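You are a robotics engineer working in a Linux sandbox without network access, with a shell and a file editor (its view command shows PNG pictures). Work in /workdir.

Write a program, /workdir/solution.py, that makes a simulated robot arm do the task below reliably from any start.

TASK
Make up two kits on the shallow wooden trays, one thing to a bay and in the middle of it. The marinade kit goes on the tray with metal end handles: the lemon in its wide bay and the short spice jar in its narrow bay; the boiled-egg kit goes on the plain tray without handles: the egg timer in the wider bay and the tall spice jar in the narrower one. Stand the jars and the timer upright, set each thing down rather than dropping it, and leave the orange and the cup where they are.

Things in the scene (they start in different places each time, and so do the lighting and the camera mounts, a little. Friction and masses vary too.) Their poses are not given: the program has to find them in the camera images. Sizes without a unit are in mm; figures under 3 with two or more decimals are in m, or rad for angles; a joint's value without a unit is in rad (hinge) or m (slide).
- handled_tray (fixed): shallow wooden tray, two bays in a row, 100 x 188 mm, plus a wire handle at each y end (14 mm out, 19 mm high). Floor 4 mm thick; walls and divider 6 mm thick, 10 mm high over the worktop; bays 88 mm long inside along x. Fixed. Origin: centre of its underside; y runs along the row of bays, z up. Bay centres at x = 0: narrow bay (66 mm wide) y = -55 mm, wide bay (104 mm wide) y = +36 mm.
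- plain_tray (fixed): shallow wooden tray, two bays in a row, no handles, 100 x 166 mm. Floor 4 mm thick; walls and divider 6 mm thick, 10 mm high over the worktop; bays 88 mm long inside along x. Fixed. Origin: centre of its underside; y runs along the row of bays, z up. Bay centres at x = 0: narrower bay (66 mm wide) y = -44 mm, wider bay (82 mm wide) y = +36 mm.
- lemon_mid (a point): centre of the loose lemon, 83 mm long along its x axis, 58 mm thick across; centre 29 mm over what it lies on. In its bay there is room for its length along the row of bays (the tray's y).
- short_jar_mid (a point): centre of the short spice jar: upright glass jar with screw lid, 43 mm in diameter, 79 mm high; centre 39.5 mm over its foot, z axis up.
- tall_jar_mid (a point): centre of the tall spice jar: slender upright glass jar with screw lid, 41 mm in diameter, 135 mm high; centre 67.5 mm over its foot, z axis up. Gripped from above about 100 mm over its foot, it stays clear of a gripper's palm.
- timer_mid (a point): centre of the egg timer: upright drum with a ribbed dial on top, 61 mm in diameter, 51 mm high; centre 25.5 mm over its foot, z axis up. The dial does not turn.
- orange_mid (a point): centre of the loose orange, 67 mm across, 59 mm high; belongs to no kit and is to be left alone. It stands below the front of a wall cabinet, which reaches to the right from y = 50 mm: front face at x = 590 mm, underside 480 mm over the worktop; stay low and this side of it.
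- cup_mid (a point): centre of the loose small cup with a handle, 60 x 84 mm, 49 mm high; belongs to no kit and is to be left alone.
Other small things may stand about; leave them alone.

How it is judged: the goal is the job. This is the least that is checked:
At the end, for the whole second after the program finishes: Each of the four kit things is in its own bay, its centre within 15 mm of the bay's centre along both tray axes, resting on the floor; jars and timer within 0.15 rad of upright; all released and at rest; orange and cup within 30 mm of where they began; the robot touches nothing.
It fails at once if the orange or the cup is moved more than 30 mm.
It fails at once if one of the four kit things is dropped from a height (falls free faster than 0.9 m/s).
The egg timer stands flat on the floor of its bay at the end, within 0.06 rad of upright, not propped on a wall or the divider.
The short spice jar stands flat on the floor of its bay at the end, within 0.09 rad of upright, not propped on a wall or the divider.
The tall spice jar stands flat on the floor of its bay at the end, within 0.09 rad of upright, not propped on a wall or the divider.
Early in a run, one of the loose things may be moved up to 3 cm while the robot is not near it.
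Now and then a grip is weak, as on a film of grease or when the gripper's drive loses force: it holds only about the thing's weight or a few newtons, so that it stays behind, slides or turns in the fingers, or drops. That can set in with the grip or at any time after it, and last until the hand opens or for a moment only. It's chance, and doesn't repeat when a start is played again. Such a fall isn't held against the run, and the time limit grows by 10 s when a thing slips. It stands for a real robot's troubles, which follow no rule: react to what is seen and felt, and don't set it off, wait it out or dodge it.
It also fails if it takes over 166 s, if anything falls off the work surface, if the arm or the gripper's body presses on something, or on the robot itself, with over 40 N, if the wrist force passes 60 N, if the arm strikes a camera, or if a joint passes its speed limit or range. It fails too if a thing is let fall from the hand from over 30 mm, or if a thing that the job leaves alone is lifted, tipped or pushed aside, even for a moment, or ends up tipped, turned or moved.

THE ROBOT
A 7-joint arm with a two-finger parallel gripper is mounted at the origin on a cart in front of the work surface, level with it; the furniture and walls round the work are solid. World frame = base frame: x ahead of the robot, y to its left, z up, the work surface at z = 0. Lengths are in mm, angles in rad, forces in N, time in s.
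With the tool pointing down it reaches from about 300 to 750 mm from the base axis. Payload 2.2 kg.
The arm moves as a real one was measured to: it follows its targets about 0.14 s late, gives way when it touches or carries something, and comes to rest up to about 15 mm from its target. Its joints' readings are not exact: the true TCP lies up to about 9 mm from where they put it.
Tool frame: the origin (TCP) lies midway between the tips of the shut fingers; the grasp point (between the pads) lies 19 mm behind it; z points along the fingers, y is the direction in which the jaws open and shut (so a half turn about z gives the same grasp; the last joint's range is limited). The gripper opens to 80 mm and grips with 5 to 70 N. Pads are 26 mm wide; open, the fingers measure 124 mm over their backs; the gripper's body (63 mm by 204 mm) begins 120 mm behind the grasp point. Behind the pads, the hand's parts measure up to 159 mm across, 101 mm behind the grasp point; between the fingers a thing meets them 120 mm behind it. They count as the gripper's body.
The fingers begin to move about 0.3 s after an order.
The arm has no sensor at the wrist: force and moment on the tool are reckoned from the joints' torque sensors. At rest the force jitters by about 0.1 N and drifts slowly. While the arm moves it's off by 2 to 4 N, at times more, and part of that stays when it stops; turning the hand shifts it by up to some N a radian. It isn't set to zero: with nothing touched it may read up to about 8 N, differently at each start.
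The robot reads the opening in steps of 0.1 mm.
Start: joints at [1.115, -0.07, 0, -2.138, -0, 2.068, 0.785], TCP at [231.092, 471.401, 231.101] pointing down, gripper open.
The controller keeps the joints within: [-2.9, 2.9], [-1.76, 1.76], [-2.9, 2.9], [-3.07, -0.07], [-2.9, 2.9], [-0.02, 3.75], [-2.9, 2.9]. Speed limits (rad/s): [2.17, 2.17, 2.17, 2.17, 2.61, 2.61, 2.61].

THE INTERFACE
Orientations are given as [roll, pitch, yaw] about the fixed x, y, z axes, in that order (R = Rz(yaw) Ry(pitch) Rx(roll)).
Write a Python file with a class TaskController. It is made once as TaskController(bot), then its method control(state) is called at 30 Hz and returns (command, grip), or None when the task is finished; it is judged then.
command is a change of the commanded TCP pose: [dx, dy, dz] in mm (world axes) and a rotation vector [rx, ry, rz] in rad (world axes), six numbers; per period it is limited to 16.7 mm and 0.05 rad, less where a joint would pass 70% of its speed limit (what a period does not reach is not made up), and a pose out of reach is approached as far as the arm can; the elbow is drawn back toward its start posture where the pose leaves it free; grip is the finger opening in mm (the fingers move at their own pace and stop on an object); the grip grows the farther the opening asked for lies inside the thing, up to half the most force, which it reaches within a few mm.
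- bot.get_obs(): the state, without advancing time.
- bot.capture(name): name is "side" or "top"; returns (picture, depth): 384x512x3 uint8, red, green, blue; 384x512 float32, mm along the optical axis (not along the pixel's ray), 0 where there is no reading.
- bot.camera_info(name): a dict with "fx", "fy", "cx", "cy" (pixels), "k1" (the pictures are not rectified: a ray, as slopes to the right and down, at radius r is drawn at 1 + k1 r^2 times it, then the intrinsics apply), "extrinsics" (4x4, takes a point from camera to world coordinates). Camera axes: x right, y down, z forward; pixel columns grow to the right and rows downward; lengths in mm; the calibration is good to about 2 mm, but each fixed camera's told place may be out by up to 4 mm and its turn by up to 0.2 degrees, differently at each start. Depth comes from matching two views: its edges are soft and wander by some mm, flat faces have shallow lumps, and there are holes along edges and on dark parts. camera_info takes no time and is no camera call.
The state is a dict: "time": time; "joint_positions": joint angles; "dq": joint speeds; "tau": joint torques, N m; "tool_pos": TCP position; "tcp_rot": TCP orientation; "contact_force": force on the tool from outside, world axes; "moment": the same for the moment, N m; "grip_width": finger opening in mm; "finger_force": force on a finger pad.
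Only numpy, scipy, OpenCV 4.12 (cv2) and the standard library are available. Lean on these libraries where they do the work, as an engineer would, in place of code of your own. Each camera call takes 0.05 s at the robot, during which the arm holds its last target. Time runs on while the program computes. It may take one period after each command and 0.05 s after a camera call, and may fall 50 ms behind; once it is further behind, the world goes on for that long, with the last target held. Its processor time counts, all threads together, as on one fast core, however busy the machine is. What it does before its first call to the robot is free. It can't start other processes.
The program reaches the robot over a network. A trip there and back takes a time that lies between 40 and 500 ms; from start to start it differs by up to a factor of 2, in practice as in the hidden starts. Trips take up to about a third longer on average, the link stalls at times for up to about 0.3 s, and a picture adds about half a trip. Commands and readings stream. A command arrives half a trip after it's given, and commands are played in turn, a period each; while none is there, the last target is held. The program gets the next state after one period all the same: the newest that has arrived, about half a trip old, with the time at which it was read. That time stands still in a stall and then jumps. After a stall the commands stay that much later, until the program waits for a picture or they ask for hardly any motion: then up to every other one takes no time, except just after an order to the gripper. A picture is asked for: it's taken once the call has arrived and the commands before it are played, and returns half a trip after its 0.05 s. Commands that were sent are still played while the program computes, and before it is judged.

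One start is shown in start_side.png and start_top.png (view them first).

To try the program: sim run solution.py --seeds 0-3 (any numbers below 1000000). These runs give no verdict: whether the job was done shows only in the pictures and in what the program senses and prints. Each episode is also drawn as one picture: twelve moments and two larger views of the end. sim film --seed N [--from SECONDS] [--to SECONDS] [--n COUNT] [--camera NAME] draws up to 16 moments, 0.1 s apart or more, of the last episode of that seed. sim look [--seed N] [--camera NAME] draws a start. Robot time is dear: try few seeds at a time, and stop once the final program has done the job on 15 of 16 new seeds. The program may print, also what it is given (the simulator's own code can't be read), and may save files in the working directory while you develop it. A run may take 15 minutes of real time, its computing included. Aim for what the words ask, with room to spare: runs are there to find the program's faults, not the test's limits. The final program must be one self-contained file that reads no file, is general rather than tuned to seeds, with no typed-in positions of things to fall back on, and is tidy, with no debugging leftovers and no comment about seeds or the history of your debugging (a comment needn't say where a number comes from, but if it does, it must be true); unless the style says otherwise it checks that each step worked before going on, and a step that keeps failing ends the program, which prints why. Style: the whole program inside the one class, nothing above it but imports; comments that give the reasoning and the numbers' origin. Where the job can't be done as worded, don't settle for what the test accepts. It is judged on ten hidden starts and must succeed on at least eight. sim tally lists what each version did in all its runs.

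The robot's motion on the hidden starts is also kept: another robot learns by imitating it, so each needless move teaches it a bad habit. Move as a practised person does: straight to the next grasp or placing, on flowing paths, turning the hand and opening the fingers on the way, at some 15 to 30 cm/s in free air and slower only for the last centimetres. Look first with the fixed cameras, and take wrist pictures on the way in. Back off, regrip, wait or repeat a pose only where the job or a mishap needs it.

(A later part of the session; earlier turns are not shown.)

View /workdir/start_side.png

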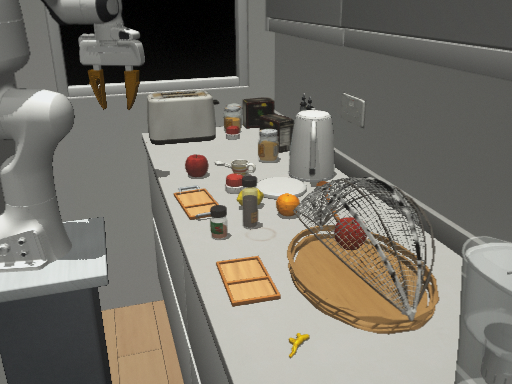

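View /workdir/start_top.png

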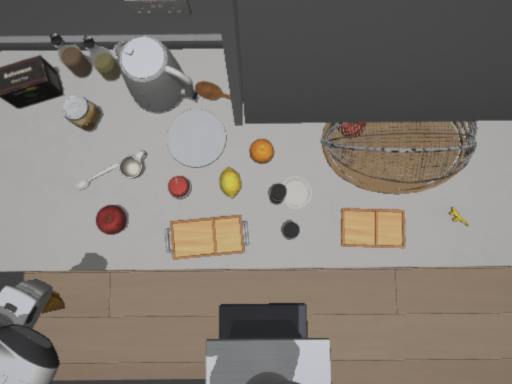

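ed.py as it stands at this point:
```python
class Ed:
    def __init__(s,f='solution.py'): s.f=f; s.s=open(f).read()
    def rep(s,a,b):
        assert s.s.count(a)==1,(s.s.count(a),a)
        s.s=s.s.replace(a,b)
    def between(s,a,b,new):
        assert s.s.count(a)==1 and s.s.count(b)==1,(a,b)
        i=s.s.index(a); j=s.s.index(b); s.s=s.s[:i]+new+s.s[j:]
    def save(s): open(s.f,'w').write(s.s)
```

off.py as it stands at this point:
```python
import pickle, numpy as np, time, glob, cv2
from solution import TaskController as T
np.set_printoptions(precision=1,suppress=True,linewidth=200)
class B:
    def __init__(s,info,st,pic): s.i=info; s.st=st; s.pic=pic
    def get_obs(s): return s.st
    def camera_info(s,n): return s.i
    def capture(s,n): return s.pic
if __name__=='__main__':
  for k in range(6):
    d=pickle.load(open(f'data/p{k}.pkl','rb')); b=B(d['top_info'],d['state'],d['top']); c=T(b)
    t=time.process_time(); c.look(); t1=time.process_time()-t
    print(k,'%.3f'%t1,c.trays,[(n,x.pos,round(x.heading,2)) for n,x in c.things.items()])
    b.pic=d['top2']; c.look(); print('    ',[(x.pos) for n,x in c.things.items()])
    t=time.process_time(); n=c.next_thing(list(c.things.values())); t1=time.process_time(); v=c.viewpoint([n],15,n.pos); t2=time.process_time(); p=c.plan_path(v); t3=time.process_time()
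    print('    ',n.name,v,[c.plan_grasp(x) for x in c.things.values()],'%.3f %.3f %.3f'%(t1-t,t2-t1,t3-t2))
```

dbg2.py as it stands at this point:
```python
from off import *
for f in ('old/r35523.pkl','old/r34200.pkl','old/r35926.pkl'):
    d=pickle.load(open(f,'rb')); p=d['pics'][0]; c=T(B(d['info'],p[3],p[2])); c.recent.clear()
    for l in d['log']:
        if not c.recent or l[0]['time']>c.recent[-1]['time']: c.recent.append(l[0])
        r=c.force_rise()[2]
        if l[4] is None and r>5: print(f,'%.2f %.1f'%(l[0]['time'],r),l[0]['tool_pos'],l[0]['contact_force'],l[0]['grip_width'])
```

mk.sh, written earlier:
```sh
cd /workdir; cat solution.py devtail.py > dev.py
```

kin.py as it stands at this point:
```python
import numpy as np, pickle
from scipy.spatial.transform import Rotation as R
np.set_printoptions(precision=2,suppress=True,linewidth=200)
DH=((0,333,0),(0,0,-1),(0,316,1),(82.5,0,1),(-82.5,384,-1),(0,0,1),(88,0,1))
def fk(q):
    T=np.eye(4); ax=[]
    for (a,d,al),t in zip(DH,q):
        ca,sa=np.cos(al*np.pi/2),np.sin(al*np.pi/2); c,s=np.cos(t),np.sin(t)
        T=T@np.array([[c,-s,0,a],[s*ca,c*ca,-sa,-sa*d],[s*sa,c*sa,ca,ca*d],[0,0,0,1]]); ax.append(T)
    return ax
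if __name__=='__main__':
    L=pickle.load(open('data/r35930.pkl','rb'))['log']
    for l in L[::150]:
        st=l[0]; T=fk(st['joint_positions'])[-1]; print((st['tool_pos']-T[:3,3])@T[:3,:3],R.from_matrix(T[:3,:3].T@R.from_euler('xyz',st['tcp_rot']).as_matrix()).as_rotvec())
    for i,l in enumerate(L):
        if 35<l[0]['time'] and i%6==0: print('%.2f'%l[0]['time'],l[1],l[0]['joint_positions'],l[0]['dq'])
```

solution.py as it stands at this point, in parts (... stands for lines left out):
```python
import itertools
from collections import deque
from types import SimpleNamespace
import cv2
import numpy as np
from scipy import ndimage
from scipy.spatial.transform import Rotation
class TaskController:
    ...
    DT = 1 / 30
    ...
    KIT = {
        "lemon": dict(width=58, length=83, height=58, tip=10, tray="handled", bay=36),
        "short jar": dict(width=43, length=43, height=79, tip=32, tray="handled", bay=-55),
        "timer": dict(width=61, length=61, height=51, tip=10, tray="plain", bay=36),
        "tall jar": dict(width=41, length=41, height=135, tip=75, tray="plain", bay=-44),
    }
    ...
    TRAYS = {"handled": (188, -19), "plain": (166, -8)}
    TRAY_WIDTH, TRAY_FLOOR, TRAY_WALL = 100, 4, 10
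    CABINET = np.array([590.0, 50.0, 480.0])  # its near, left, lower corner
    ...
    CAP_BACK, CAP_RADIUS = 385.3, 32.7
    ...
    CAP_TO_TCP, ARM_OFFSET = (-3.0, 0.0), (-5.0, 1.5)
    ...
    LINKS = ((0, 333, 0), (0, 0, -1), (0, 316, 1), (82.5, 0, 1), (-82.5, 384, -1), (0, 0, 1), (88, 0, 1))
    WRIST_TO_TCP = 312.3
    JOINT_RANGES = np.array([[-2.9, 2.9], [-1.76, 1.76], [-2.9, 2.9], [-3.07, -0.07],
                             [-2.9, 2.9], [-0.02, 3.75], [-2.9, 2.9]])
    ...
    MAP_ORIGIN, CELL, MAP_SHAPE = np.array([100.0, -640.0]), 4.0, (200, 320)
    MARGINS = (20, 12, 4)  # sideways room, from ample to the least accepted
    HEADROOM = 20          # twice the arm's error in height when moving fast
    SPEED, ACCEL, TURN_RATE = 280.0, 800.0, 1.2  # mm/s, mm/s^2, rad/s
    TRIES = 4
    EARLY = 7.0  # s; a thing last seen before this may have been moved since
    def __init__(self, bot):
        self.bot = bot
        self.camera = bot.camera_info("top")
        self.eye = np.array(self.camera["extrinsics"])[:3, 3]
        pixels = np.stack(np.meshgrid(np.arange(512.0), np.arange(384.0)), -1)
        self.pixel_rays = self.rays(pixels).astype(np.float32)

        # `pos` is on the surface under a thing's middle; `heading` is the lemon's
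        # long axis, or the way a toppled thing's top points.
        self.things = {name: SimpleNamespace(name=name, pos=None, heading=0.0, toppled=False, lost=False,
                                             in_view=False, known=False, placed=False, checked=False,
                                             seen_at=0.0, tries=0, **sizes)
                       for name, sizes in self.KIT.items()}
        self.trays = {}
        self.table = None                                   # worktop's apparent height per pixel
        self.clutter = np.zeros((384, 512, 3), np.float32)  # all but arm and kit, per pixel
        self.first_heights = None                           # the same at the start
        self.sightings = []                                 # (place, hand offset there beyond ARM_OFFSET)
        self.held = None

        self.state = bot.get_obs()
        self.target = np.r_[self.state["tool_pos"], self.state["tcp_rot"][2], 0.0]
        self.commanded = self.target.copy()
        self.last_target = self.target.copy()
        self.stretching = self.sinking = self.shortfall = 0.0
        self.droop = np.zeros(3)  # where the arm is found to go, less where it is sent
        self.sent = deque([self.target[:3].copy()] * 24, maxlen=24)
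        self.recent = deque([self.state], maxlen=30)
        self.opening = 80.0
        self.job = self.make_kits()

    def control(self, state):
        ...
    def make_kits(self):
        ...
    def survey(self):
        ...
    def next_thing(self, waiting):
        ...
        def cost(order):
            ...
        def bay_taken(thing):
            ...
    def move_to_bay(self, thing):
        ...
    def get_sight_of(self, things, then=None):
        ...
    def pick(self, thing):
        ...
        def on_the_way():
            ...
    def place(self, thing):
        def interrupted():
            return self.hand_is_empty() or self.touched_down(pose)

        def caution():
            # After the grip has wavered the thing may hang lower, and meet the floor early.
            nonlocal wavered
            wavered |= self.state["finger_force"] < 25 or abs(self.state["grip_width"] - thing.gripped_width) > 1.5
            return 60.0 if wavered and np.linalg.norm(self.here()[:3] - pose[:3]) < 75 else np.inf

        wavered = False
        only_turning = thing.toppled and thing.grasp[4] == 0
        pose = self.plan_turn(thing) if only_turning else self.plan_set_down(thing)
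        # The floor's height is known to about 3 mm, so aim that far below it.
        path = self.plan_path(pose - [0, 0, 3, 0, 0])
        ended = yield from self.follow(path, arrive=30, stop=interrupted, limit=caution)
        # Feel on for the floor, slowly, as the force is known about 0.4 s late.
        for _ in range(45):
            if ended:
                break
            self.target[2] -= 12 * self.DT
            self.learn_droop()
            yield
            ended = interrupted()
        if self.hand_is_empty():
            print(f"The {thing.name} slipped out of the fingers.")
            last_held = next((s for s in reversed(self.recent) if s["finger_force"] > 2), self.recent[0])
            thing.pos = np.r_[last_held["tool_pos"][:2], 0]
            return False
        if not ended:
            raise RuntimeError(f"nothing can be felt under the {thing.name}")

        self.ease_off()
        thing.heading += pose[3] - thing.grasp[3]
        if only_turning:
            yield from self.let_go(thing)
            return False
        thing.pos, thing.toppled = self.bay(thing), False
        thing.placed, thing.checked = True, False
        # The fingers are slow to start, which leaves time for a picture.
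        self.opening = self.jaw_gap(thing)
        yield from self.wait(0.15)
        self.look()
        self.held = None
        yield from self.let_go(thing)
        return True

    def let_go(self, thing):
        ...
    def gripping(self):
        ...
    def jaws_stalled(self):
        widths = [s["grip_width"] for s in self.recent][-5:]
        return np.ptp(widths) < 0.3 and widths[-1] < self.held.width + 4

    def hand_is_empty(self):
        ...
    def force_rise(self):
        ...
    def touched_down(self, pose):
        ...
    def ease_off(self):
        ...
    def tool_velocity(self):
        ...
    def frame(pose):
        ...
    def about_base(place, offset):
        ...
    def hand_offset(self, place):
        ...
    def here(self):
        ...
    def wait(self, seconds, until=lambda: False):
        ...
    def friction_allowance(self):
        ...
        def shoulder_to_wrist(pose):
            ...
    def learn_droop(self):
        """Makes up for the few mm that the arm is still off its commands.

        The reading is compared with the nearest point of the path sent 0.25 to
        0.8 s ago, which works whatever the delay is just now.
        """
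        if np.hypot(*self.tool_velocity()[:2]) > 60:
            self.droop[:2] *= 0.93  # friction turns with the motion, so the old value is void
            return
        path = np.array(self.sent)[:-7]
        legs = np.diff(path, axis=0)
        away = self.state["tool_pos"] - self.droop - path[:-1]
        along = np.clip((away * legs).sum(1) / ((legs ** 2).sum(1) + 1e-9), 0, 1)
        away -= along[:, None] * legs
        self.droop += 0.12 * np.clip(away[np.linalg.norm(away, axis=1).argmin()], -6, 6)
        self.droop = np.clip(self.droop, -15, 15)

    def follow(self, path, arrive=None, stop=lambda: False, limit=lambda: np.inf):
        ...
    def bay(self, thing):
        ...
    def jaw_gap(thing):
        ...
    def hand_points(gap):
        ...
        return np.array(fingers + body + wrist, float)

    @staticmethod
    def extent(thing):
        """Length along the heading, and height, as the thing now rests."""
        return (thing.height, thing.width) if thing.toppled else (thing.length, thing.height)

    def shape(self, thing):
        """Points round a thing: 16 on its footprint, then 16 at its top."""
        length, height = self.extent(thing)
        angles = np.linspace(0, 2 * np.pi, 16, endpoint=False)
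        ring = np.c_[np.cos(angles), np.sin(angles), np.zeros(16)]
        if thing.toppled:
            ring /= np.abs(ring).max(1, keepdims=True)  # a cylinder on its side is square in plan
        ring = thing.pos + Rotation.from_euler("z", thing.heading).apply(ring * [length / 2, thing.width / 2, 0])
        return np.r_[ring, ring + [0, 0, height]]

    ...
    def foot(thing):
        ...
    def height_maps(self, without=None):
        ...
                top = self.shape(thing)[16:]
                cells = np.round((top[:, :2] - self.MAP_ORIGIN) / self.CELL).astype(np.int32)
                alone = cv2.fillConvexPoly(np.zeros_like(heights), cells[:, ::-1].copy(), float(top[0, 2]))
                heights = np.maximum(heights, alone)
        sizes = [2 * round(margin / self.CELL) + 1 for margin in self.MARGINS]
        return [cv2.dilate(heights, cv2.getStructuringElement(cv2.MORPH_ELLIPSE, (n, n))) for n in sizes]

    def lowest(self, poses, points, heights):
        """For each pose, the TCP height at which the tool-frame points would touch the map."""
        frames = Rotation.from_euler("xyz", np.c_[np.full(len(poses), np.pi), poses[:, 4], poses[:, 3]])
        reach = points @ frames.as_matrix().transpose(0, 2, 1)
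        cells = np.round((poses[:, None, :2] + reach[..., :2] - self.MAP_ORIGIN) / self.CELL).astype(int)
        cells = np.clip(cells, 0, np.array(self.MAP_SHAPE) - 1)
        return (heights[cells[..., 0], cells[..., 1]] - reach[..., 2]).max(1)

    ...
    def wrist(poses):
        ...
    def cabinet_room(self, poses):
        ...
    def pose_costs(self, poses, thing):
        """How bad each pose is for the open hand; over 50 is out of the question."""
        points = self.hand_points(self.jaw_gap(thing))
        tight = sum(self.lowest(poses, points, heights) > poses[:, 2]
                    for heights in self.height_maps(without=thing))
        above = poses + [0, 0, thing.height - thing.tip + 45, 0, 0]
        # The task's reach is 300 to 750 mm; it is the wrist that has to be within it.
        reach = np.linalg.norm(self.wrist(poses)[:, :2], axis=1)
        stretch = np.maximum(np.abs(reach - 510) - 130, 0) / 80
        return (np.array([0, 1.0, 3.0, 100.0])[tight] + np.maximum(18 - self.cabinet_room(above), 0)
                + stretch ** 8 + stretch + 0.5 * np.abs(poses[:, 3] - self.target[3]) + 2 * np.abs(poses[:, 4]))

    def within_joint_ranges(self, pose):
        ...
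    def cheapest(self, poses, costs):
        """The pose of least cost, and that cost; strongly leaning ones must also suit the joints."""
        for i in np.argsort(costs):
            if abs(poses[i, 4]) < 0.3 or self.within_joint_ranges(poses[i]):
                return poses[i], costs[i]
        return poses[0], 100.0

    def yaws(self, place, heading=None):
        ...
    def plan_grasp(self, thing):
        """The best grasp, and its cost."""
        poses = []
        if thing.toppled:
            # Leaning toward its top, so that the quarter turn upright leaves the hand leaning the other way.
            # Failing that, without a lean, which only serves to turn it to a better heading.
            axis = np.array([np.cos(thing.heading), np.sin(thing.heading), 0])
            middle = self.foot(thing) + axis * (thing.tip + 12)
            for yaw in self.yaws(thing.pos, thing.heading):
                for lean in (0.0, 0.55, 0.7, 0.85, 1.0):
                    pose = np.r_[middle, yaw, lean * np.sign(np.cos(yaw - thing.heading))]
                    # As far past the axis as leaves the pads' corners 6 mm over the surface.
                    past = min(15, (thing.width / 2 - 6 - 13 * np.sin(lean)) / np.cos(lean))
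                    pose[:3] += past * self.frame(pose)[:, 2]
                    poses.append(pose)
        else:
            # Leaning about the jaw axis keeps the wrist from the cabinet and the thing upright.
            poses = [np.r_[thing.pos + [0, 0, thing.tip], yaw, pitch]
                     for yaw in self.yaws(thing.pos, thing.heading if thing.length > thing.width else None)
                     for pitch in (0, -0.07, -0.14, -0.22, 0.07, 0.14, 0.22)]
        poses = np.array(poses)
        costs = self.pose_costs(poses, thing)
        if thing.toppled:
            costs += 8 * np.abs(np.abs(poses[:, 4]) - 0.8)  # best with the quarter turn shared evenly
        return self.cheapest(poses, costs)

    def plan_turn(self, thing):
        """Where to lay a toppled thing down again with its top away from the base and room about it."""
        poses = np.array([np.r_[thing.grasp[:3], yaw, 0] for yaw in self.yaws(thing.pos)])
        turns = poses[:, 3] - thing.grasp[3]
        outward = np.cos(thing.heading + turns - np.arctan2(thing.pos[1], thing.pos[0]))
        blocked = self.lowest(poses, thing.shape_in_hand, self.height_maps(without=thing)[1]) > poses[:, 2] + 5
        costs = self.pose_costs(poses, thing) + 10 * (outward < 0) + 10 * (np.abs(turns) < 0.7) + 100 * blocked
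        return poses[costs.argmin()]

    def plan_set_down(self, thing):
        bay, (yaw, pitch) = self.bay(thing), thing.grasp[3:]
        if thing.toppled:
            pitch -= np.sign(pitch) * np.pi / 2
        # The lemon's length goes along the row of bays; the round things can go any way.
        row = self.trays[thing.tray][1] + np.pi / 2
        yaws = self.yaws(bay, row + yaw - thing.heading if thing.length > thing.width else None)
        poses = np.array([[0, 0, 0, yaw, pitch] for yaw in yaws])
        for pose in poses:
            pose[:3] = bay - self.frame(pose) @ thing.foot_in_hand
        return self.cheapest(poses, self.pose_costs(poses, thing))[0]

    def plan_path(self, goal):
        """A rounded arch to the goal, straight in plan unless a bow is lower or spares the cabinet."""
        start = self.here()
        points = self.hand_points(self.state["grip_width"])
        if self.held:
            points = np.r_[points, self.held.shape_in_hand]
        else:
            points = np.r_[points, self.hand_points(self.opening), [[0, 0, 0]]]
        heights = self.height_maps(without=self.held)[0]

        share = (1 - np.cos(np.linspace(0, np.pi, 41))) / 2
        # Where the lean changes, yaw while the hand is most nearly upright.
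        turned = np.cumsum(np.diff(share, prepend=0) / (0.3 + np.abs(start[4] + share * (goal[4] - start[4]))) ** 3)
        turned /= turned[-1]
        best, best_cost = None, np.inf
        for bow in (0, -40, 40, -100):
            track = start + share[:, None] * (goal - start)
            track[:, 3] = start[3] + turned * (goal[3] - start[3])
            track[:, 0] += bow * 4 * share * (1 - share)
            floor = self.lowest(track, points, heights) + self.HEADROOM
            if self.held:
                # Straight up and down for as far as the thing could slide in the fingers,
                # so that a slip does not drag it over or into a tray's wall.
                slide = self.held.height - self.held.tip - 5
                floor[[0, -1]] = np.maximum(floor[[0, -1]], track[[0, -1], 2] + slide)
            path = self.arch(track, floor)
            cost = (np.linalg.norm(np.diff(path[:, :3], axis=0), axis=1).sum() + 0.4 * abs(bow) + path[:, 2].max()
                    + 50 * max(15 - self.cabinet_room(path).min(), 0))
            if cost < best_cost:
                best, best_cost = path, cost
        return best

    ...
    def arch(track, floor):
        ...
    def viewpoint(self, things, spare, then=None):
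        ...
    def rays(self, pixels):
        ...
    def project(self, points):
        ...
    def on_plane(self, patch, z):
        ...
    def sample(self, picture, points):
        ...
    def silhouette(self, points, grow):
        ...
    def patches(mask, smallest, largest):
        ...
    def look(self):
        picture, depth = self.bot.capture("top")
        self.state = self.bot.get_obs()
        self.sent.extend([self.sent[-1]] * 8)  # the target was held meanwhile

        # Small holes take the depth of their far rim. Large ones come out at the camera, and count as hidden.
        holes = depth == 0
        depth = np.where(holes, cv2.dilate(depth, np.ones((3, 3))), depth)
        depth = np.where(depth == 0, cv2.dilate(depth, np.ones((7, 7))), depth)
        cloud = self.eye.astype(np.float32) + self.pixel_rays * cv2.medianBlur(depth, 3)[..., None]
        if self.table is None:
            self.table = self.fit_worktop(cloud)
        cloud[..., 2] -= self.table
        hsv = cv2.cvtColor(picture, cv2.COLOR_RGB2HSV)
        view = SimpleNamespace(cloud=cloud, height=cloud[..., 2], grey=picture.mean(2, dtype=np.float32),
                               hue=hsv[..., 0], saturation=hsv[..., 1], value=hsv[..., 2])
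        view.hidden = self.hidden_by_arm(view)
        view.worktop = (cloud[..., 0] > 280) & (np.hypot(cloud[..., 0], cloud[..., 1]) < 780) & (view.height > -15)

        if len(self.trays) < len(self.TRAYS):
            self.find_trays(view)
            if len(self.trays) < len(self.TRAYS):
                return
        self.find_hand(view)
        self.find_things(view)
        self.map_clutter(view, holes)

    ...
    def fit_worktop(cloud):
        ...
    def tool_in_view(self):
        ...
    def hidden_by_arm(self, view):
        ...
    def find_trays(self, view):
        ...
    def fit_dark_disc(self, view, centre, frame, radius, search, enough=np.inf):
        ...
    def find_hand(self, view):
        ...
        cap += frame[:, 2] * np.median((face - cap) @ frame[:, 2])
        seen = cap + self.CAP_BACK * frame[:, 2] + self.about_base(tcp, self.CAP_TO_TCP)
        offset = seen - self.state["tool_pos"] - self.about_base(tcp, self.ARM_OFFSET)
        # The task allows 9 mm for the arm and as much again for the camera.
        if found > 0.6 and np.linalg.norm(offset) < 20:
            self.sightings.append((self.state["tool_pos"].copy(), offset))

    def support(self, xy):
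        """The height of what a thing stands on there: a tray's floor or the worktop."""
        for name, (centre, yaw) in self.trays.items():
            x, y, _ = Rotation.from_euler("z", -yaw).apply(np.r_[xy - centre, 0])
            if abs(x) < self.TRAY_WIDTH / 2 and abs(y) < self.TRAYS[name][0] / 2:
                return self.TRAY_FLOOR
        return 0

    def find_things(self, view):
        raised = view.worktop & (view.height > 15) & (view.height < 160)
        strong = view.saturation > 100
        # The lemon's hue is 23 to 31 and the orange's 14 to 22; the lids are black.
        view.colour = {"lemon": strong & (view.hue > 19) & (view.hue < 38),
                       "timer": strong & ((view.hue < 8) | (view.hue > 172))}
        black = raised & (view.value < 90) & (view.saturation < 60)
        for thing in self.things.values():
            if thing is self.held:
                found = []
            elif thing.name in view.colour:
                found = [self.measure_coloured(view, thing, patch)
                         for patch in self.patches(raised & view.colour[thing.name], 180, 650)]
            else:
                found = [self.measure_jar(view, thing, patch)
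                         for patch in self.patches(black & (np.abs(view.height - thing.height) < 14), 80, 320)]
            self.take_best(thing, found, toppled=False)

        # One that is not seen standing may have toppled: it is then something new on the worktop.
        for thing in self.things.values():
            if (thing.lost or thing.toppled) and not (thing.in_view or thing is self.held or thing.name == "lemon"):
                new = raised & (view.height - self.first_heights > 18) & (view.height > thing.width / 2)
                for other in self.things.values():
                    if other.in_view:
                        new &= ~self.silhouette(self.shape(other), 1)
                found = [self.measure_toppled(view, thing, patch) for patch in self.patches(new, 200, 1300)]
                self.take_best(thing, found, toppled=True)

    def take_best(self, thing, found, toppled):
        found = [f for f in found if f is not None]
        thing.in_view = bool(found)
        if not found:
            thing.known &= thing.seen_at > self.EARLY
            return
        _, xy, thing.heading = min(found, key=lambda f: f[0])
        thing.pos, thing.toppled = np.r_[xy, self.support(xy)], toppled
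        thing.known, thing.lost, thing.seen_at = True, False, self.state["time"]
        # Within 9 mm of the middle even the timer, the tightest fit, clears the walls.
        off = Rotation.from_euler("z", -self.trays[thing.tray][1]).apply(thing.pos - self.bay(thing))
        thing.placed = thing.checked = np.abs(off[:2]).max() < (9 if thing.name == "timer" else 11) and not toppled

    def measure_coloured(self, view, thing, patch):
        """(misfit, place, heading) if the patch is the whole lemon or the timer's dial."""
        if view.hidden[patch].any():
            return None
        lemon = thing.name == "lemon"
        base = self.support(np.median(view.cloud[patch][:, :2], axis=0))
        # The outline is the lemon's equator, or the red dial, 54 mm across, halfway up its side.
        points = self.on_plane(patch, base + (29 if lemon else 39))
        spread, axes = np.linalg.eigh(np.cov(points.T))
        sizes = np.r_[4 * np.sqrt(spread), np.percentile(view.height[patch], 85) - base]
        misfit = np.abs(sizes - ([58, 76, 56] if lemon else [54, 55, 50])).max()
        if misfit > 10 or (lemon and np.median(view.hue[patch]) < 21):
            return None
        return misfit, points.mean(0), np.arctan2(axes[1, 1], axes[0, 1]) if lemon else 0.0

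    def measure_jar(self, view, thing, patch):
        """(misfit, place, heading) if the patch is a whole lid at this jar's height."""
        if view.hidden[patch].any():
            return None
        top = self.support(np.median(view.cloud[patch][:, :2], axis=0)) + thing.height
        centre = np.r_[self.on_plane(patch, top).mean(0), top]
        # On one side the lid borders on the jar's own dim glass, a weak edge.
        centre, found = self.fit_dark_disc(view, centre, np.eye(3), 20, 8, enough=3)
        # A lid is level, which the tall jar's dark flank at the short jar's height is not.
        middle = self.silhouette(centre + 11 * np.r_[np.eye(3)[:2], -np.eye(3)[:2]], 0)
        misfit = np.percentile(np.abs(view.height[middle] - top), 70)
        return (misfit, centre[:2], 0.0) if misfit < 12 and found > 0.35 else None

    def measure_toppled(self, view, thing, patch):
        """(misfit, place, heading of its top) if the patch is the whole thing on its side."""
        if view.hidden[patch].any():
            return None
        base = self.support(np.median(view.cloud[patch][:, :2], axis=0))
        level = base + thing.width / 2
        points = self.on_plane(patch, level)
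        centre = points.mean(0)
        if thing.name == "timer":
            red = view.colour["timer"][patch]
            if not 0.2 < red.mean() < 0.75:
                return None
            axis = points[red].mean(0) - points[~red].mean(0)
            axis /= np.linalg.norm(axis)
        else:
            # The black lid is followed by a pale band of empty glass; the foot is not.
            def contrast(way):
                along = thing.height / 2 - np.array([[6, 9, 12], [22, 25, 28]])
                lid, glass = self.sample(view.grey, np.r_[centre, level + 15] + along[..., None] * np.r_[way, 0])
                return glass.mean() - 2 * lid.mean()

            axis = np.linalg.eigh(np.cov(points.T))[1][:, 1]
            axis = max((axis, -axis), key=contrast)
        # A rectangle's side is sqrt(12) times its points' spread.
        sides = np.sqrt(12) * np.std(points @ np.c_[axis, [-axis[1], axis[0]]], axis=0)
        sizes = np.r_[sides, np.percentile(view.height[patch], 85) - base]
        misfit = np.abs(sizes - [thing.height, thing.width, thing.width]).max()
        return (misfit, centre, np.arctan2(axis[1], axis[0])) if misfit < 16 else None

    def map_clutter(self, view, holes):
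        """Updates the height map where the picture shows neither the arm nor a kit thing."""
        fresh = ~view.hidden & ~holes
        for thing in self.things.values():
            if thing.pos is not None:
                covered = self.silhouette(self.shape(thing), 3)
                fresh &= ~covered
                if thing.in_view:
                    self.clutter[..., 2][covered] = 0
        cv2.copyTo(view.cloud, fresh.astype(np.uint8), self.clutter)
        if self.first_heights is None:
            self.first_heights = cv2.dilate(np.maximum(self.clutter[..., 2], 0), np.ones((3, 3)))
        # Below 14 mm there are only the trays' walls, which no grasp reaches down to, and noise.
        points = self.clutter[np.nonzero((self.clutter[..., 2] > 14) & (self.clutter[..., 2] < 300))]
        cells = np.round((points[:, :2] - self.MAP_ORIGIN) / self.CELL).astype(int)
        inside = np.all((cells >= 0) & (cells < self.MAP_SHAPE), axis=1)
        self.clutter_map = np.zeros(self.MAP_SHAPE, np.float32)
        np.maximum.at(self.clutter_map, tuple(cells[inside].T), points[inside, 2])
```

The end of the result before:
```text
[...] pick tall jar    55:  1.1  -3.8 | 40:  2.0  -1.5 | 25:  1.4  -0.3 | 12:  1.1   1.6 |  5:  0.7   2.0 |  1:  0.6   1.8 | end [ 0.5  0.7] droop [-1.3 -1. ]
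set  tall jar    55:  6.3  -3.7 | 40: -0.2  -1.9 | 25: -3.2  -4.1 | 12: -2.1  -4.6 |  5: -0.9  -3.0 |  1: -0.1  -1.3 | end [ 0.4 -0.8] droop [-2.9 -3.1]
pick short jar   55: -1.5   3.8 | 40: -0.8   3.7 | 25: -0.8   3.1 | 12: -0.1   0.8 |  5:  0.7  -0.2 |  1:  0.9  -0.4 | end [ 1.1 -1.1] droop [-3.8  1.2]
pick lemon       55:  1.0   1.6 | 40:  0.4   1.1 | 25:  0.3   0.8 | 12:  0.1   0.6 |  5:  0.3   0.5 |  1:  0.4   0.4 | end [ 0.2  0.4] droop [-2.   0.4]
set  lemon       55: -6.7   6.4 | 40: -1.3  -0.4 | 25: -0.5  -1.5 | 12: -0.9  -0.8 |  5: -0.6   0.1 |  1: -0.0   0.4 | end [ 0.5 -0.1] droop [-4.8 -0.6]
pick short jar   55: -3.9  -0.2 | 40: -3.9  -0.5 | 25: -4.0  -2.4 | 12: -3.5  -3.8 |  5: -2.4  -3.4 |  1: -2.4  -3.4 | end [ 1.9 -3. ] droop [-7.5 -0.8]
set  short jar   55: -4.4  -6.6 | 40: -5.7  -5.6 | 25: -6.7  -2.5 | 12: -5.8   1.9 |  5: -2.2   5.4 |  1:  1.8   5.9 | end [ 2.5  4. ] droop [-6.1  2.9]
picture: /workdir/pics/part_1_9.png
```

```bash
cd /workdir; python3 - <<'E'
from ed import Ed
e=Ed()
e.rep("self.droop = np.zeros(3)  # where the arm is found to go, less where it is sent","self.droop = np.zeros(3)  # where the arm is found to go sideways, less where it is sent")
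e.rep('''        self.droop += 0.12 * np.clip(away[np.linalg.norm(away, axis=1).argmin()], -6, 6)
        self.droop = np.clip(self.droop, -15, 15)
''','''        miss = np.clip(away[np.linalg.norm(away, axis=1).argmin()], -6, 6)
        self.droop[:2] = np.clip(self.droop[:2] + 0.12 * miss[:2], -15, 15)
''')
e.rep("self.droop[:2] *= 0.93","self.droop *= 0.93")
e.rep('"""Makes up for the few mm that the arm is still off its commands.','"""Makes up for the few mm that the arm is still off sideways; descents end at the right height.')
e.rep('''        self.sent.extend([self.sent[-1]] * 8)  # the target was held meanwhile
''','''        # Some tenths of a second have passed, with the target held and no readings.
        self.sent.extend([self.sent[-1]] * 8)
        self.recent = deque([self.state], maxlen=30)
''')
e.rep("return np.ptp(widths) < 0.3 and","return len(widths) == 5 and np.ptp(widths) < 0.3 and")
e.rep("        above = poses + [0, 0, thing.height - thing.tip + 45, 0, 0]\n","        above = poses + [0, 0, self.slide(thing) + 50, 0, 0]\n")
e.rep('''                slide = self.held.height - self.held.tip - 5
                floor[[0, -1]] = np.maximum(floor[[0, -1]], track[[0, -1], 2] + slide)
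''','''                floor[[0, -1]] = np.maximum(floor[[0, -1]], track[[0, -1], 2] + self.slide(self.held))
''')
e.rep('''    def shape(self, thing):''','''    def slide(self, thing):
        """How far a thing can slide down the fingers before it is all but out of them."""
        return self.extent(thing)[1] - (6 if thing.toppled else thing.tip) - 5

    def shape(self, thing):''')
e.between('''        poses = []
        if thing.toppled:''','''        else:
            # Leaning about the jaw axis''','''        poses = []
        if thing.toppled:
            # Leaning toward its top, so that the quarter turn upright leaves the hand leaning the other
            # way. Failing that, with little lean, which only serves to lay it down in a better way.
            axis = np.array([np.cos(thing.heading), np.sin(thing.heading), 0])
            for yaw, lean, along in itertools.product(self.yaws(thing.pos, thing.heading),
                                                      (0, -0.15, 0.15, -0.28, 0.28, 0.55, 0.7, 0.85, 1.0),
                                                      (0, -0.15, 0.15)):
                pose = np.r_[self.foot(thing) + axis * (thing.tip + 12 + along * thing.height),
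                             yaw, lean * np.sign(np.cos(yaw - thing.heading))]
                # As far past the axis as leaves the pads' corners 7 mm over the surface.
                past = min(15, (thing.width / 2 - 7 - 13 * np.sin(abs(lean))) / np.cos(lean))
                pose[:3] += past * self.frame(pose)[:, 2]
                poses.append(pose)
''')
e.rep('''            costs += 8 * np.abs(np.abs(poses[:, 4]) - 0.8)  # best with the quarter turn shared evenly
''','''            lean = np.abs(poses[:, 4])
            costs += np.where(lean > self.SLIGHT_LEAN, 8 * np.abs(lean - 0.8), 8)  # the turn is best shared evenly
''')
e.rep("abs(poses[i, 4]) < 0.3 or","abs(poses[i, 4]) < self.SLIGHT_LEAN or")
e.rep("thing.toppled and thing.grasp[4] == 0","thing.toppled and abs(thing.grasp[4]) < self.SLIGHT_LEAN")
e.rep("    TRIES = 4\n","    SLIGHT_LEAN = 0.3  # rad; up to this the hand counts as pointing down\n    TRIES = 4\n")
e.between('    def plan_turn(self, thing):','    def plan_set_down','''    def plan_turn(self, thing):
        """Where to lay a toppled thing down again: on bare worktop near by, its top to one side."""
        z, yaw, pitch = thing.grasp[2:] - [thing.pos[2], 0, 0]
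        places = itertools.product((430, 460, 490, 520), thing.pos[1] + np.arange(-200, 201, 25))
        poses = np.array([[x, y, z, yaw, pitch] for x, y in places for yaw in self.yaws((x, y))[::3]])
        outward = np.cos(thing.heading + poses[:, 3] - yaw - np.arctan2(poses[:, 1], poses[:, 0]))
        heights = np.maximum(self.height_maps(without=thing)[1], self.tray_map())
        blocked = self.lowest(poses, thing.shape_in_hand, heights) > z + 5
        costs = (self.pose_costs(poses, thing) + 8 * np.abs(outward - 0.2) + 100 * blocked
                 + np.linalg.norm(poses[:, :2] - thing.pos[:2], axis=1) / 100)
        return poses[costs.argmin()]

''')
e.rep('''    def lowest(self, poses''','''    def tray_map(self):
        cells = np.stack(np.meshgrid(*map(np.arange, self.MAP_SHAPE), indexing="ij"), -1)
        return self.TRAY_WALL * self.on_tray(self.MAP_ORIGIN + self.CELL * cells, margin=12)

    def lowest(self, poses''')
e.between('    def support(self, xy):','    def find_things','''    def on_tray(self, xy, margin=0):
        inside = False
        for name, (centre, yaw) in self.trays.items():
            local = (xy - centre) @ Rotation.from_euler("z", yaw).as_matrix()[:2, :2]
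            inside |= np.all(np.abs(local) < np.array([self.TRAY_WIDTH, self.TRAYS[name][0]]) / 2 + margin, axis=-1)
        return inside

    def support(self, xy):
        """The height of what a thing stands on there: a tray's floor or the worktop."""
        return self.TRAY_FLOOR * self.on_tray(xy)

''')
e.rep('''        _, xy, thing.heading = min(found, key=lambda f: f[0])
        thing.pos, thing.toppled = np.r_[xy, self.support(xy)], toppled
''','''        _, thing.pos, thing.heading = min(found, key=lambda f: f[0])
        thing.toppled = toppled
''')
e.rep("return misfit, points.mean(0), np.arctan2","return misfit, np.r_[points.mean(0), base], np.arctan2")
e.rep("return (misfit, centre[:2], 0.0) if","return (misfit, centre - [0, 0, thing.height], 0.0) if")
e.rep('''        base = self.support(np.median(view.cloud[patch][:, :2], axis=0))
        level = base + thing.width / 2
''','''        # It may lie across a tray's walls, so its height says what it rests on.
        top = np.percentile(view.height[patch], 90)
        base = np.clip(top - thing.width, 0, 20) * self.on_tray(view.cloud[patch][:, :2]).any()
        level = base + thing.width / 2
''')
e.rep("sizes = np.r_[sides, np.percentile(view.height[patch], 85) - base]\n        misfit = np.abs(sizes - [thing.height, thing.width, thing.width]).max()","misfit = np.abs(np.r_[sides, top - base] - [thing.height, thing.width, thing.width]).max()")
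e.rep("return (misfit, centre, np.arctan2(axis[1], axis[0]))","return (misfit, np.r_[centre, base], np.arctan2(axis[1], axis[0]))")
e.rep('''        if only_turning:
            yield from''','''        if only_turning:
            thing.pos = np.r_[pose[:2], 0]
            yield from''')
e.save()
E
cat > dbg2.py <<'E'
from off import *
for f in ('data/r33197.pkl','data/r32939.pkl','data/r35930.pkl'):
    d=pickle.load(open(f,'rb')); p=d['pics'][0]; b=B(d['info'],p[3],p[2]); c=T(b); done=set()
    for k,p in enumerate(d['pics']):
        b.st=p[3]; b.pic=p[2]; c.held=c.things.get(p[4])
        for t in c.things.values(): t.lost=k>0 and t is not c.held
        c.look()
        for t in c.things.values():
            if t.toppled and t.in_view:
                t0=time.process_time(); g,cost=c.plan_grasp(t); print(f,k,t.name,t.pos,'%.2f'%t.heading,g[:3],np.round(g[3:],2).tolist(),round(cost,1),end=' ')
                t.grasp=g; t.shape_in_hand=(c.shape(t)-g[:3])@c.frame(g); t.foot_in_hand=(c.foot(t)-g[:3])@c.frame(g)
                print(c.plan_turn(t) if abs(g[4])<.3 else c.plan_set_down(t),'%.2f s'%(time.process_time()-t0))
E
OMP_NUM_THREADS=1 python3 dbg2.py
```

```text
data/r33197.pkl 3 short jar [578.1 -78.7   0. ] 0.01 [572.7 -78.8   8.9] [0.01, -0.15] 8.8 [520.   -3.7   8.9   1.3  -0.1] 0.06 s
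data/r33197.pkl 4 short jar [577.2 -78.1   0. ] -0.01 [583.6 -78.2   8.9] [-0.01, -0.15] 8.9 [520.   -3.1   8.9   1.3  -0.1] 0.06 s
data/r33197.pkl 6 short jar [578.5 -77.9   0. ] -0.04 [573.1 -77.6   8.9] [-0.04, -0.15] 8.9 [520.   -2.9   8.9   1.3  -0.1] 0.05 s
data/r33197.pkl 7 short jar [578.1 -78.5   0. ] -0.01 [572.6 -78.4   8.9] [-0.01, -0.15] 8.9 [520.   -3.5   8.9   1.3  -0.1] 0.05 s
data/r33197.pkl 8 tall jar [439.8  92.1   7.5] 2.67 [440.5  91.8  14.5] [2.67, 0.0] 8.8 [520.   67.1   7.    1.5   0. ] 0.07 s
data/r33197.pkl 9 tall jar [440.8  91.5   8.3] 2.68 [439.9  92.   17.2] [2.68, -0.15] 10.1 [520.   66.5   8.9   1.5  -0.1] 0.06 s
data/r33197.pkl 10 short jar [578.7 -77.6   0. ] 0.01 [573.3 -77.6   8.9] [0.01, -0.15] 8.9 [520.  -77.6   8.9   1.2  -0.1] 0.06 s
data/r33197.pkl 11 short jar [577.8 -78.3   0. ] -0.03 [584.2 -78.5   8.9] [-0.03, -0.15] 8.9 [520.  -78.3   8.9   1.2  -0.1] 0.05 s
data/r33197.pkl 11 tall jar [441.6  90.5   8.2] 2.66 [442.3  90.1  15.2] [2.66, 0.0] 8.8 [520.   65.5   7.    1.5   0. ] 0.07 s
data/r32939.pkl 5 short jar [ 682.9 -305.1    0. ] -1.76 [ 683.6 -300.9   10.6] [1.38, 0.28] 139.2 [ 520.  -155.1   10.6    1.5    0.3] 0.10 s
data/r32939.pkl 8 short jar [ 681.3 -313.9    0. ] -1.50 [ 681.  -309.7   10.6] [1.65, 0.28] 136.4 [ 430.  -413.9   10.6    1.     0.3] 0.08 s
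data/r32939.pkl 16 short jar [489.3 259.4   0. ] 2.82 [500.8 255.6  13.8] [2.82, 0.55] 5.0 [ 443.  -310.1   31.4    1.    -1. ] 0.05 s
data/r32939.pkl 17 short jar [488.6 258.8   0. ] 2.83 [500.1 255.1  13.8] [2.83, 0.55] 5.0 [ 443.  -310.1   31.4    1.    -1. ] 0.07 s
data/r32939.pkl 18 short jar [489.4 259.1   0. ] 2.81 [500.8 255.1  13.8] [2.81, 0.55] 4.9 [ 443.  -310.1   31.4    1.    -1. ] 0.04 s
data/r32939.pkl 19 short jar [487.1 259.6   0. ] 2.77 [499.  255.   16.8] [2.77, 0.85] 5.9 [ 441.3 -312.6   30.8    1.1   -0.7] 0.05 s
data/r32939.pkl 20 short jar [489.7 258.3   0. ] 2.78 [501.  254.1  13.8] [2.78, 0.55] 4.9 [ 443.  -310.1   31.4    1.    -1. ] 0.04 s
data/r35930.pkl 3 short jar [509.4 -85.5   0. ] -0.95 [516.1 -94.9  13.8] [2.19, -0.55] 5.1 [ 410.1 -326.4   55.1    1.1    1. ] 0.03 s
data/r35930.pkl 4 short jar [508.8 -84.6   0. ] -1.00 [514.9 -94.   15.4] [2.14, -0.7] 4.6 [ 410.8 -324.9   54.7    1.1    0.9] 0.05 s
data/r35930.pkl 6 short jar [509.7 -85.2   0. ] -0.97 [516.2 -94.8  13.8] [2.17, -0.55] 5.0 [ 410.1 -326.4   55.1    1.1    1. ] 0.03 s
data/r35930.pkl 7 short jar [509.8 -84.6   0. ] -1.00 [515.8 -94.1  15.4] [2.14, -0.7] 4.6 [ 410.8 -324.9   54.7    1.1    0.9] 0.03 s
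data/r35930.pkl 14 short jar [510.  -85.3   0. ] -0.97 [502.9 -75.   15.4] [2.17, -0.7] 3.3 [ 410.8 -324.9   31.     1.1    0.9] 0.03 s
data/r35930.pkl 15 short jar [510.1 -86.    0. ] -1.01 [503.5 -75.4  15.4] [2.13, -0.7] 3.3 [ 410.8 -324.9   31.     1.1    0.9] 0.03 s
data/r35930.pkl 16 short jar [509.1 -84.9   0. ] -1.01 [502.4 -74.3  15.4] [2.13, -0.7] 3.2 [ 410.8 -324.9   31.     1.1    0.9] 0.03 s
data/r35930.pkl 17 short jar [509.6 -85.4   0. ] -1.02 [503.1 -74.7  15.4] [2.12, -0.7] 3.2 [ 410.8 -324.9   31.     1.1    0.9] 0.03 s
```

```bash
cd /workdir; python3 - <<'E'
from ed import Ed
e=Ed()
e.rep('''            self.first_heights = cv2.dilate(np.maximum(self.clutter[..., 2], 0), np.ones((3, 3)))
''','''            # Tall things are grown farther, as a wire cover shows differently in every picture.
            heights = np.maximum(self.clutter[..., 2], 0)
            self.first_heights = np.maximum(cv2.dilate(heights, np.ones((3, 3))),
                                            cv2.dilate(heights * (heights > 90), np.ones((21, 21))))
''')
e.rep("8 * np.abs(lean - 0.8), 8)  # the turn is best shared evenly\n","8 * np.abs(lean - 0.8), 8)  # the turn is best shared evenly\n            costs[::3] -= 1  # and the usual place along it is best\n")
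e.save()
E
OMP_NUM_THREADS=1 python3 dbg2.py | grep 32939 | cut -c1-100; mv data/r* old/
sh mk.sh; (cat dev.py; sed 's/__DROP__/{"tall jar":30,"short jar":25}/' droptail.py) > drop.py;  (cat dev.py; sed 's/__DROP__/{"lemon":40,"timer":40}/' droptail.py) > drop2.py; sim run drop.py --seeds 8; sim run drop2.py --seeds 10-11
```

```text
data/r32939.pkl 16 short jar [489.3 259.4   0. ] 2.82 [490.2 259.1  16.8] [2.82, 0.85] 5.0 [ 441.3 -
data/r32939.pkl 17 short jar [488.6 258.8   0. ] 2.83 [500.1 255.1  13.8] [2.83, 0.55] 5.0 [ 443.  -
data/r32939.pkl 18 short jar [489.4 259.1   0. ] 2.81 [490.2 258.8  16.8] [2.81, 0.85] 4.9 [ 441.3 -
data/r32939.pkl 19 short jar [487.1 259.6   0. ] 2.77 [488.  259.3  16.8] [2.77, 0.85] 4.9 [ 441.3 -
data/r32939.pkl 20 short jar [489.7 258.3   0. ] 2.78 [490.5 258.   16.8] [2.78, 0.85] 4.9 [ 441.3 -
seed 8: ran (62.99 s, 0.66 s of it while the program computed)
  peaks (forces smoothed over 0.04 s; joint_speed as a share of its limit): {'wrist_N': 14.66, 'joint_speed': 0.7}
  printed:
    0.4 look off none dq0.00 le sh ti ta   lemon[428. -73.] short jar[519. -13.] timer[539. 215.] tall jar[545. 101.]
    3.2 look off [ 1.1 -1.1  2.5] le sh   MOVED lemon [16.9  4.8  0. ] toppled=False 2.85
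    5.5 look off [0.8 0.7 3.2] ti  
    5.5 PICK short jar err [1.7 1.7 1.5] yaw 1.11 pitch 0.00 w 40.6 F 35
    5.8 INDUCED DROP short jar
    6.4 WEAK short jar 3.0350255593657494 [519.8  -3.   72.4]
    The short jar slipped out of the fingers.
    8.2 look off [ 1.1 -0.   2.7] le sh   MOVED short jar [ 61.8 -80.4   0. ] toppled=True 0.06
    8.5 look off [ 1.1 -0.   2.7] le sh ta  
    11.0 look off [0.3 0.7 1.6] le sh  
    11.0 PICK tall jar err [ 0.4  1.1 -0.2] yaw 1.11 pitch 0.00 w 38.7 F 35
    11.3 INDUCED DROP tall jar
    12.0 WEAK tall jar 6.377200684505624 [548.6  99.3 121.3]
    The tall jar slipped out of the fingers.
    13.6 look off [ 3.5 -0.5  2.6] sh ti ta   MOVED tall jar [-45.4  81.9   4.8] toppled=True 2.41
    13.9 look off [ 1.6 -0.5  2.9] sh ti ta  
    17.0 look off [-0.3  0.   1.6] le sh  
    17.0 PICK timer err [ 0.8 -1.2 -0.3] yaw 0.90 pitch 0.00 w 55.7 F 35
    17.1 WEAK timer 22.626698501636717 [545.2 214.5   8. ]
    21.2 SET timer err [0.1 0.1 1.3] rise [-3.   0.1  5.4] yaw 0.90 0.00 w 53.9
    21.9 look off [0.9 0.5 3.3] le sh ta   MOVED tall jar [23.7 28.5 -5.1] toppled=True 2.44
    25.7 look off [ 0.9 -0.5  1.8] ti ta  
    25.7 PICK lemon err [-1.3  0.1  0.9] yaw -0.30 pitch 0.00 w 51.0 F 35
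    29.1 SET lemon err [0.9 0.9 0.2] rise [-1.3 -1.1  4.5] yaw 1.65 0.00 w 51.0
    29.7 look off [0.9 0.1 2.2] sh ti  
    33.6 look off none dq0.02 sh ti  
    33.6 PICK tall jar err [ 2.3 -0.  -0.3] yaw 2.43 pitch 0.55 w 37.4 F 35
    38.9 SET tall jar err [1.9 3.7 2.9] rise [-0.8  1.8  3.9] yaw 0.90 -1.02 w 37.4
    39.4 look off none dq0.08 le sh ti  
    43.8 look off [ 1.  -0.4  1.7] le ti ta  
    43.8 PICK short jar err [-0.1 -3.2  5.6] yaw -0.00 pitch -0.28 w 39.4 F 35
    46.4 SET short jar err [  82.9 -230.4   15.8] rise [-2.5  1.1  4.8] yaw 1.20 -0.28 w 39.3
    49.2 look off [0.8 1.9 4.1] sh ti ta   MOVED short jar [-2.2 -7.9  0. ] toppled=True 1.36
    49.5 look off [ 1.2 -0.4  3.8] sh ti ta  
    53.0 look off none dq0.04 ti ta  
    53.0 PICK short jar err [ 3.3 -4.5  6.2] yaw 1.32 pitch 0.85 w 39.4 F 35
    57.7 SET short jar err [-4.9  0.2  2.5] rise [-1.8 -1.   4. ] yaw 1.32 -0.72 w 39.4
    58.3 look off none dq0.05 le ti ta  
    61.5 look off [-0.2  0.2  2.6] sh ti ta  
    Both kits are made up.
    END 33197 [('lemon', [0.5, 4.4]), ('short jar', [-2.1, -3.1]), ('timer', [-2.3, 1.5]), ('tall jar', [1.6, 1.5])]
seed 8 drawn, picture: /workdir/pics/film_20_8.png
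1 run
seed 10: ran (48.26 s, 0.34 s of it while the program computed)
  peaks (forces smoothed over 0.04 s; joint_speed as a share of its limit): {'wrist_N': 10.5, 'joint_speed': 0.51}
  printed:
    0.5 look off none dq0.00 le sh ti ta   lemon[552.  93.] short jar[536.  -9.] timer[442. -54.] tall jar[558. 215.]
    3.5 look off [ 1.8 -1.   2.8] ti ta  
    6.0 look off [1.6 2.  2.5] le sh ta   MOVED tall jar [-13.4   9.7   0. ] toppled=False 0.00
    6.0 PICK timer err [0.2 4.4 1.5] yaw 1.11 pitch 0.00 w 55.0 F 35
    6.3 INDUCED DROP timer
    7.0 WEAK timer 0.6467416422617589 [445.5 -86.4  60.4]
    The timer slipped out of the fingers.
    9.1 look off [0.4 0.8 4.1] le sh ti ta   MOVED timer [-10.  -48.7   0. ] toppled=False 0.00
    9.7 look off [2.1 3.2 3.4] le sh ti ta  
    12.4 look off [1.7 1.7 3.2] le sh ta  
    12.4 PICK timer err [-2.1  1.5  1.5] yaw 1.11 pitch 0.00 w 55.2 F 35
    14.6 SET timer err [ 0.7 -0.4  0.7] rise [-1.5  0.4  3.7] yaw 1.11 0.00 w 55.2
    15.4 look off [1.6 2.8 1.7] le sh ta  
    18.8 look off [1.7 1.6 3. ] ti ta  
    18.8 PICK short jar err [ 0.1 -1.1  0.8] yaw 0.90 pitch -0.07 w 40.6 F 35
    21.1 SET short jar err [-0.7 -2.  -0.7] rise [-1.9 -0.2  5.1] yaw 0.90 -0.07 w 40.6
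    21.9 look off [1.9 1.  2. ] ti ta  
    25.1 look off [1.2 1.9 1. ] ti  
    25.1 PICK lemon err [-0.8  0.7 -0.6] yaw 0.06 pitch -0.07 w 52.6 F 35
    25.5 INDUCED DROP lemon
    26.2 WEAK lemon 21.030106548969343 [561.3  96.8  53.9]
    The lemon slipped out of the fingers.
    28.7 look off [-0.1  1.1  4.9] le sh ti   MOVED lemon [-22.6 -49.1   0. ] toppled=False 2.71
    29.1 look off [1.4 0.5 1.7] le sh ti  
    32.7 look off [1.3 1.7 1.9] ti ta  
    32.7 PICK lemon err [-0.4  0.9  0.3] yaw 2.71 pitch 0.07 w 55.9 F 35
    35.8 SET lemon err [-1.4  1.   0.1] rise [-1.5  1.   5.8] yaw 1.46 0.07 w 55.9
    36.5 look off [1.5 1.3 1.6] sh ti  
    39.7 look off [0.7 1.4 0.8] sh ti  
    39.7 PICK tall jar err [ 1.2  0.3 -0.7] yaw 1.46 pitch 0.00 w 38.6 F 35
    43.6 SET tall jar err [-0.6 -0.3  1.8] rise [-0.9 -0.7  3.8] yaw 1.46 0.00 w 38.6
    44.3 look off [2.2 4.5 2.6] le sh  
    46.7 look off none dq0.01 le sh ti ta  
    Both kits are made up.
    END 34551 [('lemon', [-2.8, 3.3]), ('short jar', [-2.8, -0.0]), ('timer', [1.3, -0.6]), ('tall jar', [1.7, 2.7])]
seed 11: ran (22.09 s, 0.26 s of it while the program computed)
  peaks (forces smoothed over 0.04 s; joint_speed as a share of its limit): {'wrist_N': 10.95, 'joint_speed': 0.38}
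  printed:
    0.4 look off none dq0.00 le sh ti ta   lemon[519. -30.] short jar[535. 219.] timer[427. -69.] tall jar[538. 106.]
    2.7 look off [-3.2 -1.6  0.4] le sh ti ta   MOVED lemon [  5.4 -20.8   0. ] toppled=False -2.98
    5.2 look off [-4.8  2.   0.9] le ti ta  
    5.2 PICK short jar err [0.9 4.9 0.3] yaw 1.11 pitch 0.00 w 40.6 F 35
    6.0 WEAK short jar 16.872546420927392 [543.9 224.   45.6]
    8.2 SET short jar err [-2.6 -2.6  3.2] rise [-0.  -1.1  4.7] yaw 1.11 0.00 w 39.9
    8.9 look off [-3.1 -0.2  1.9] le ti  
    11.9 look off [-2.8 -0.1  0.6] ta  
    11.9 PICK timer err [1.8 0.6 0.5] yaw 0.90 pitch 0.00 w 54.0 F 35
    12.2 INDUCED DROP timer
    12.9 WEAK timer 24.37061501581411 [435.2 -87.8  56.1]
    The timer slipped out of the fingers.
    15.1 look off [-3.7 -1.6  1.1] le sh ta  
    18.4 look off [-5.3  1.   2.1] le sh ta  
    20.5 look off none dq0.03 le sh ta  
    Stopped: the timer cannot be found in a state to be gripped
    END 33506 [('lemon', [111.8, -231.1]), ('short jar', [-3.8, -2.3]), ('timer', [26.5, 134.1]), ('tall jar', [138.2, 414.5])]
seed 10 drawn, picture: /workdir/pics/film_22_10.png
seed 11 drawn, picture: /workdir/pics/film_22_11.png
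2 run
```

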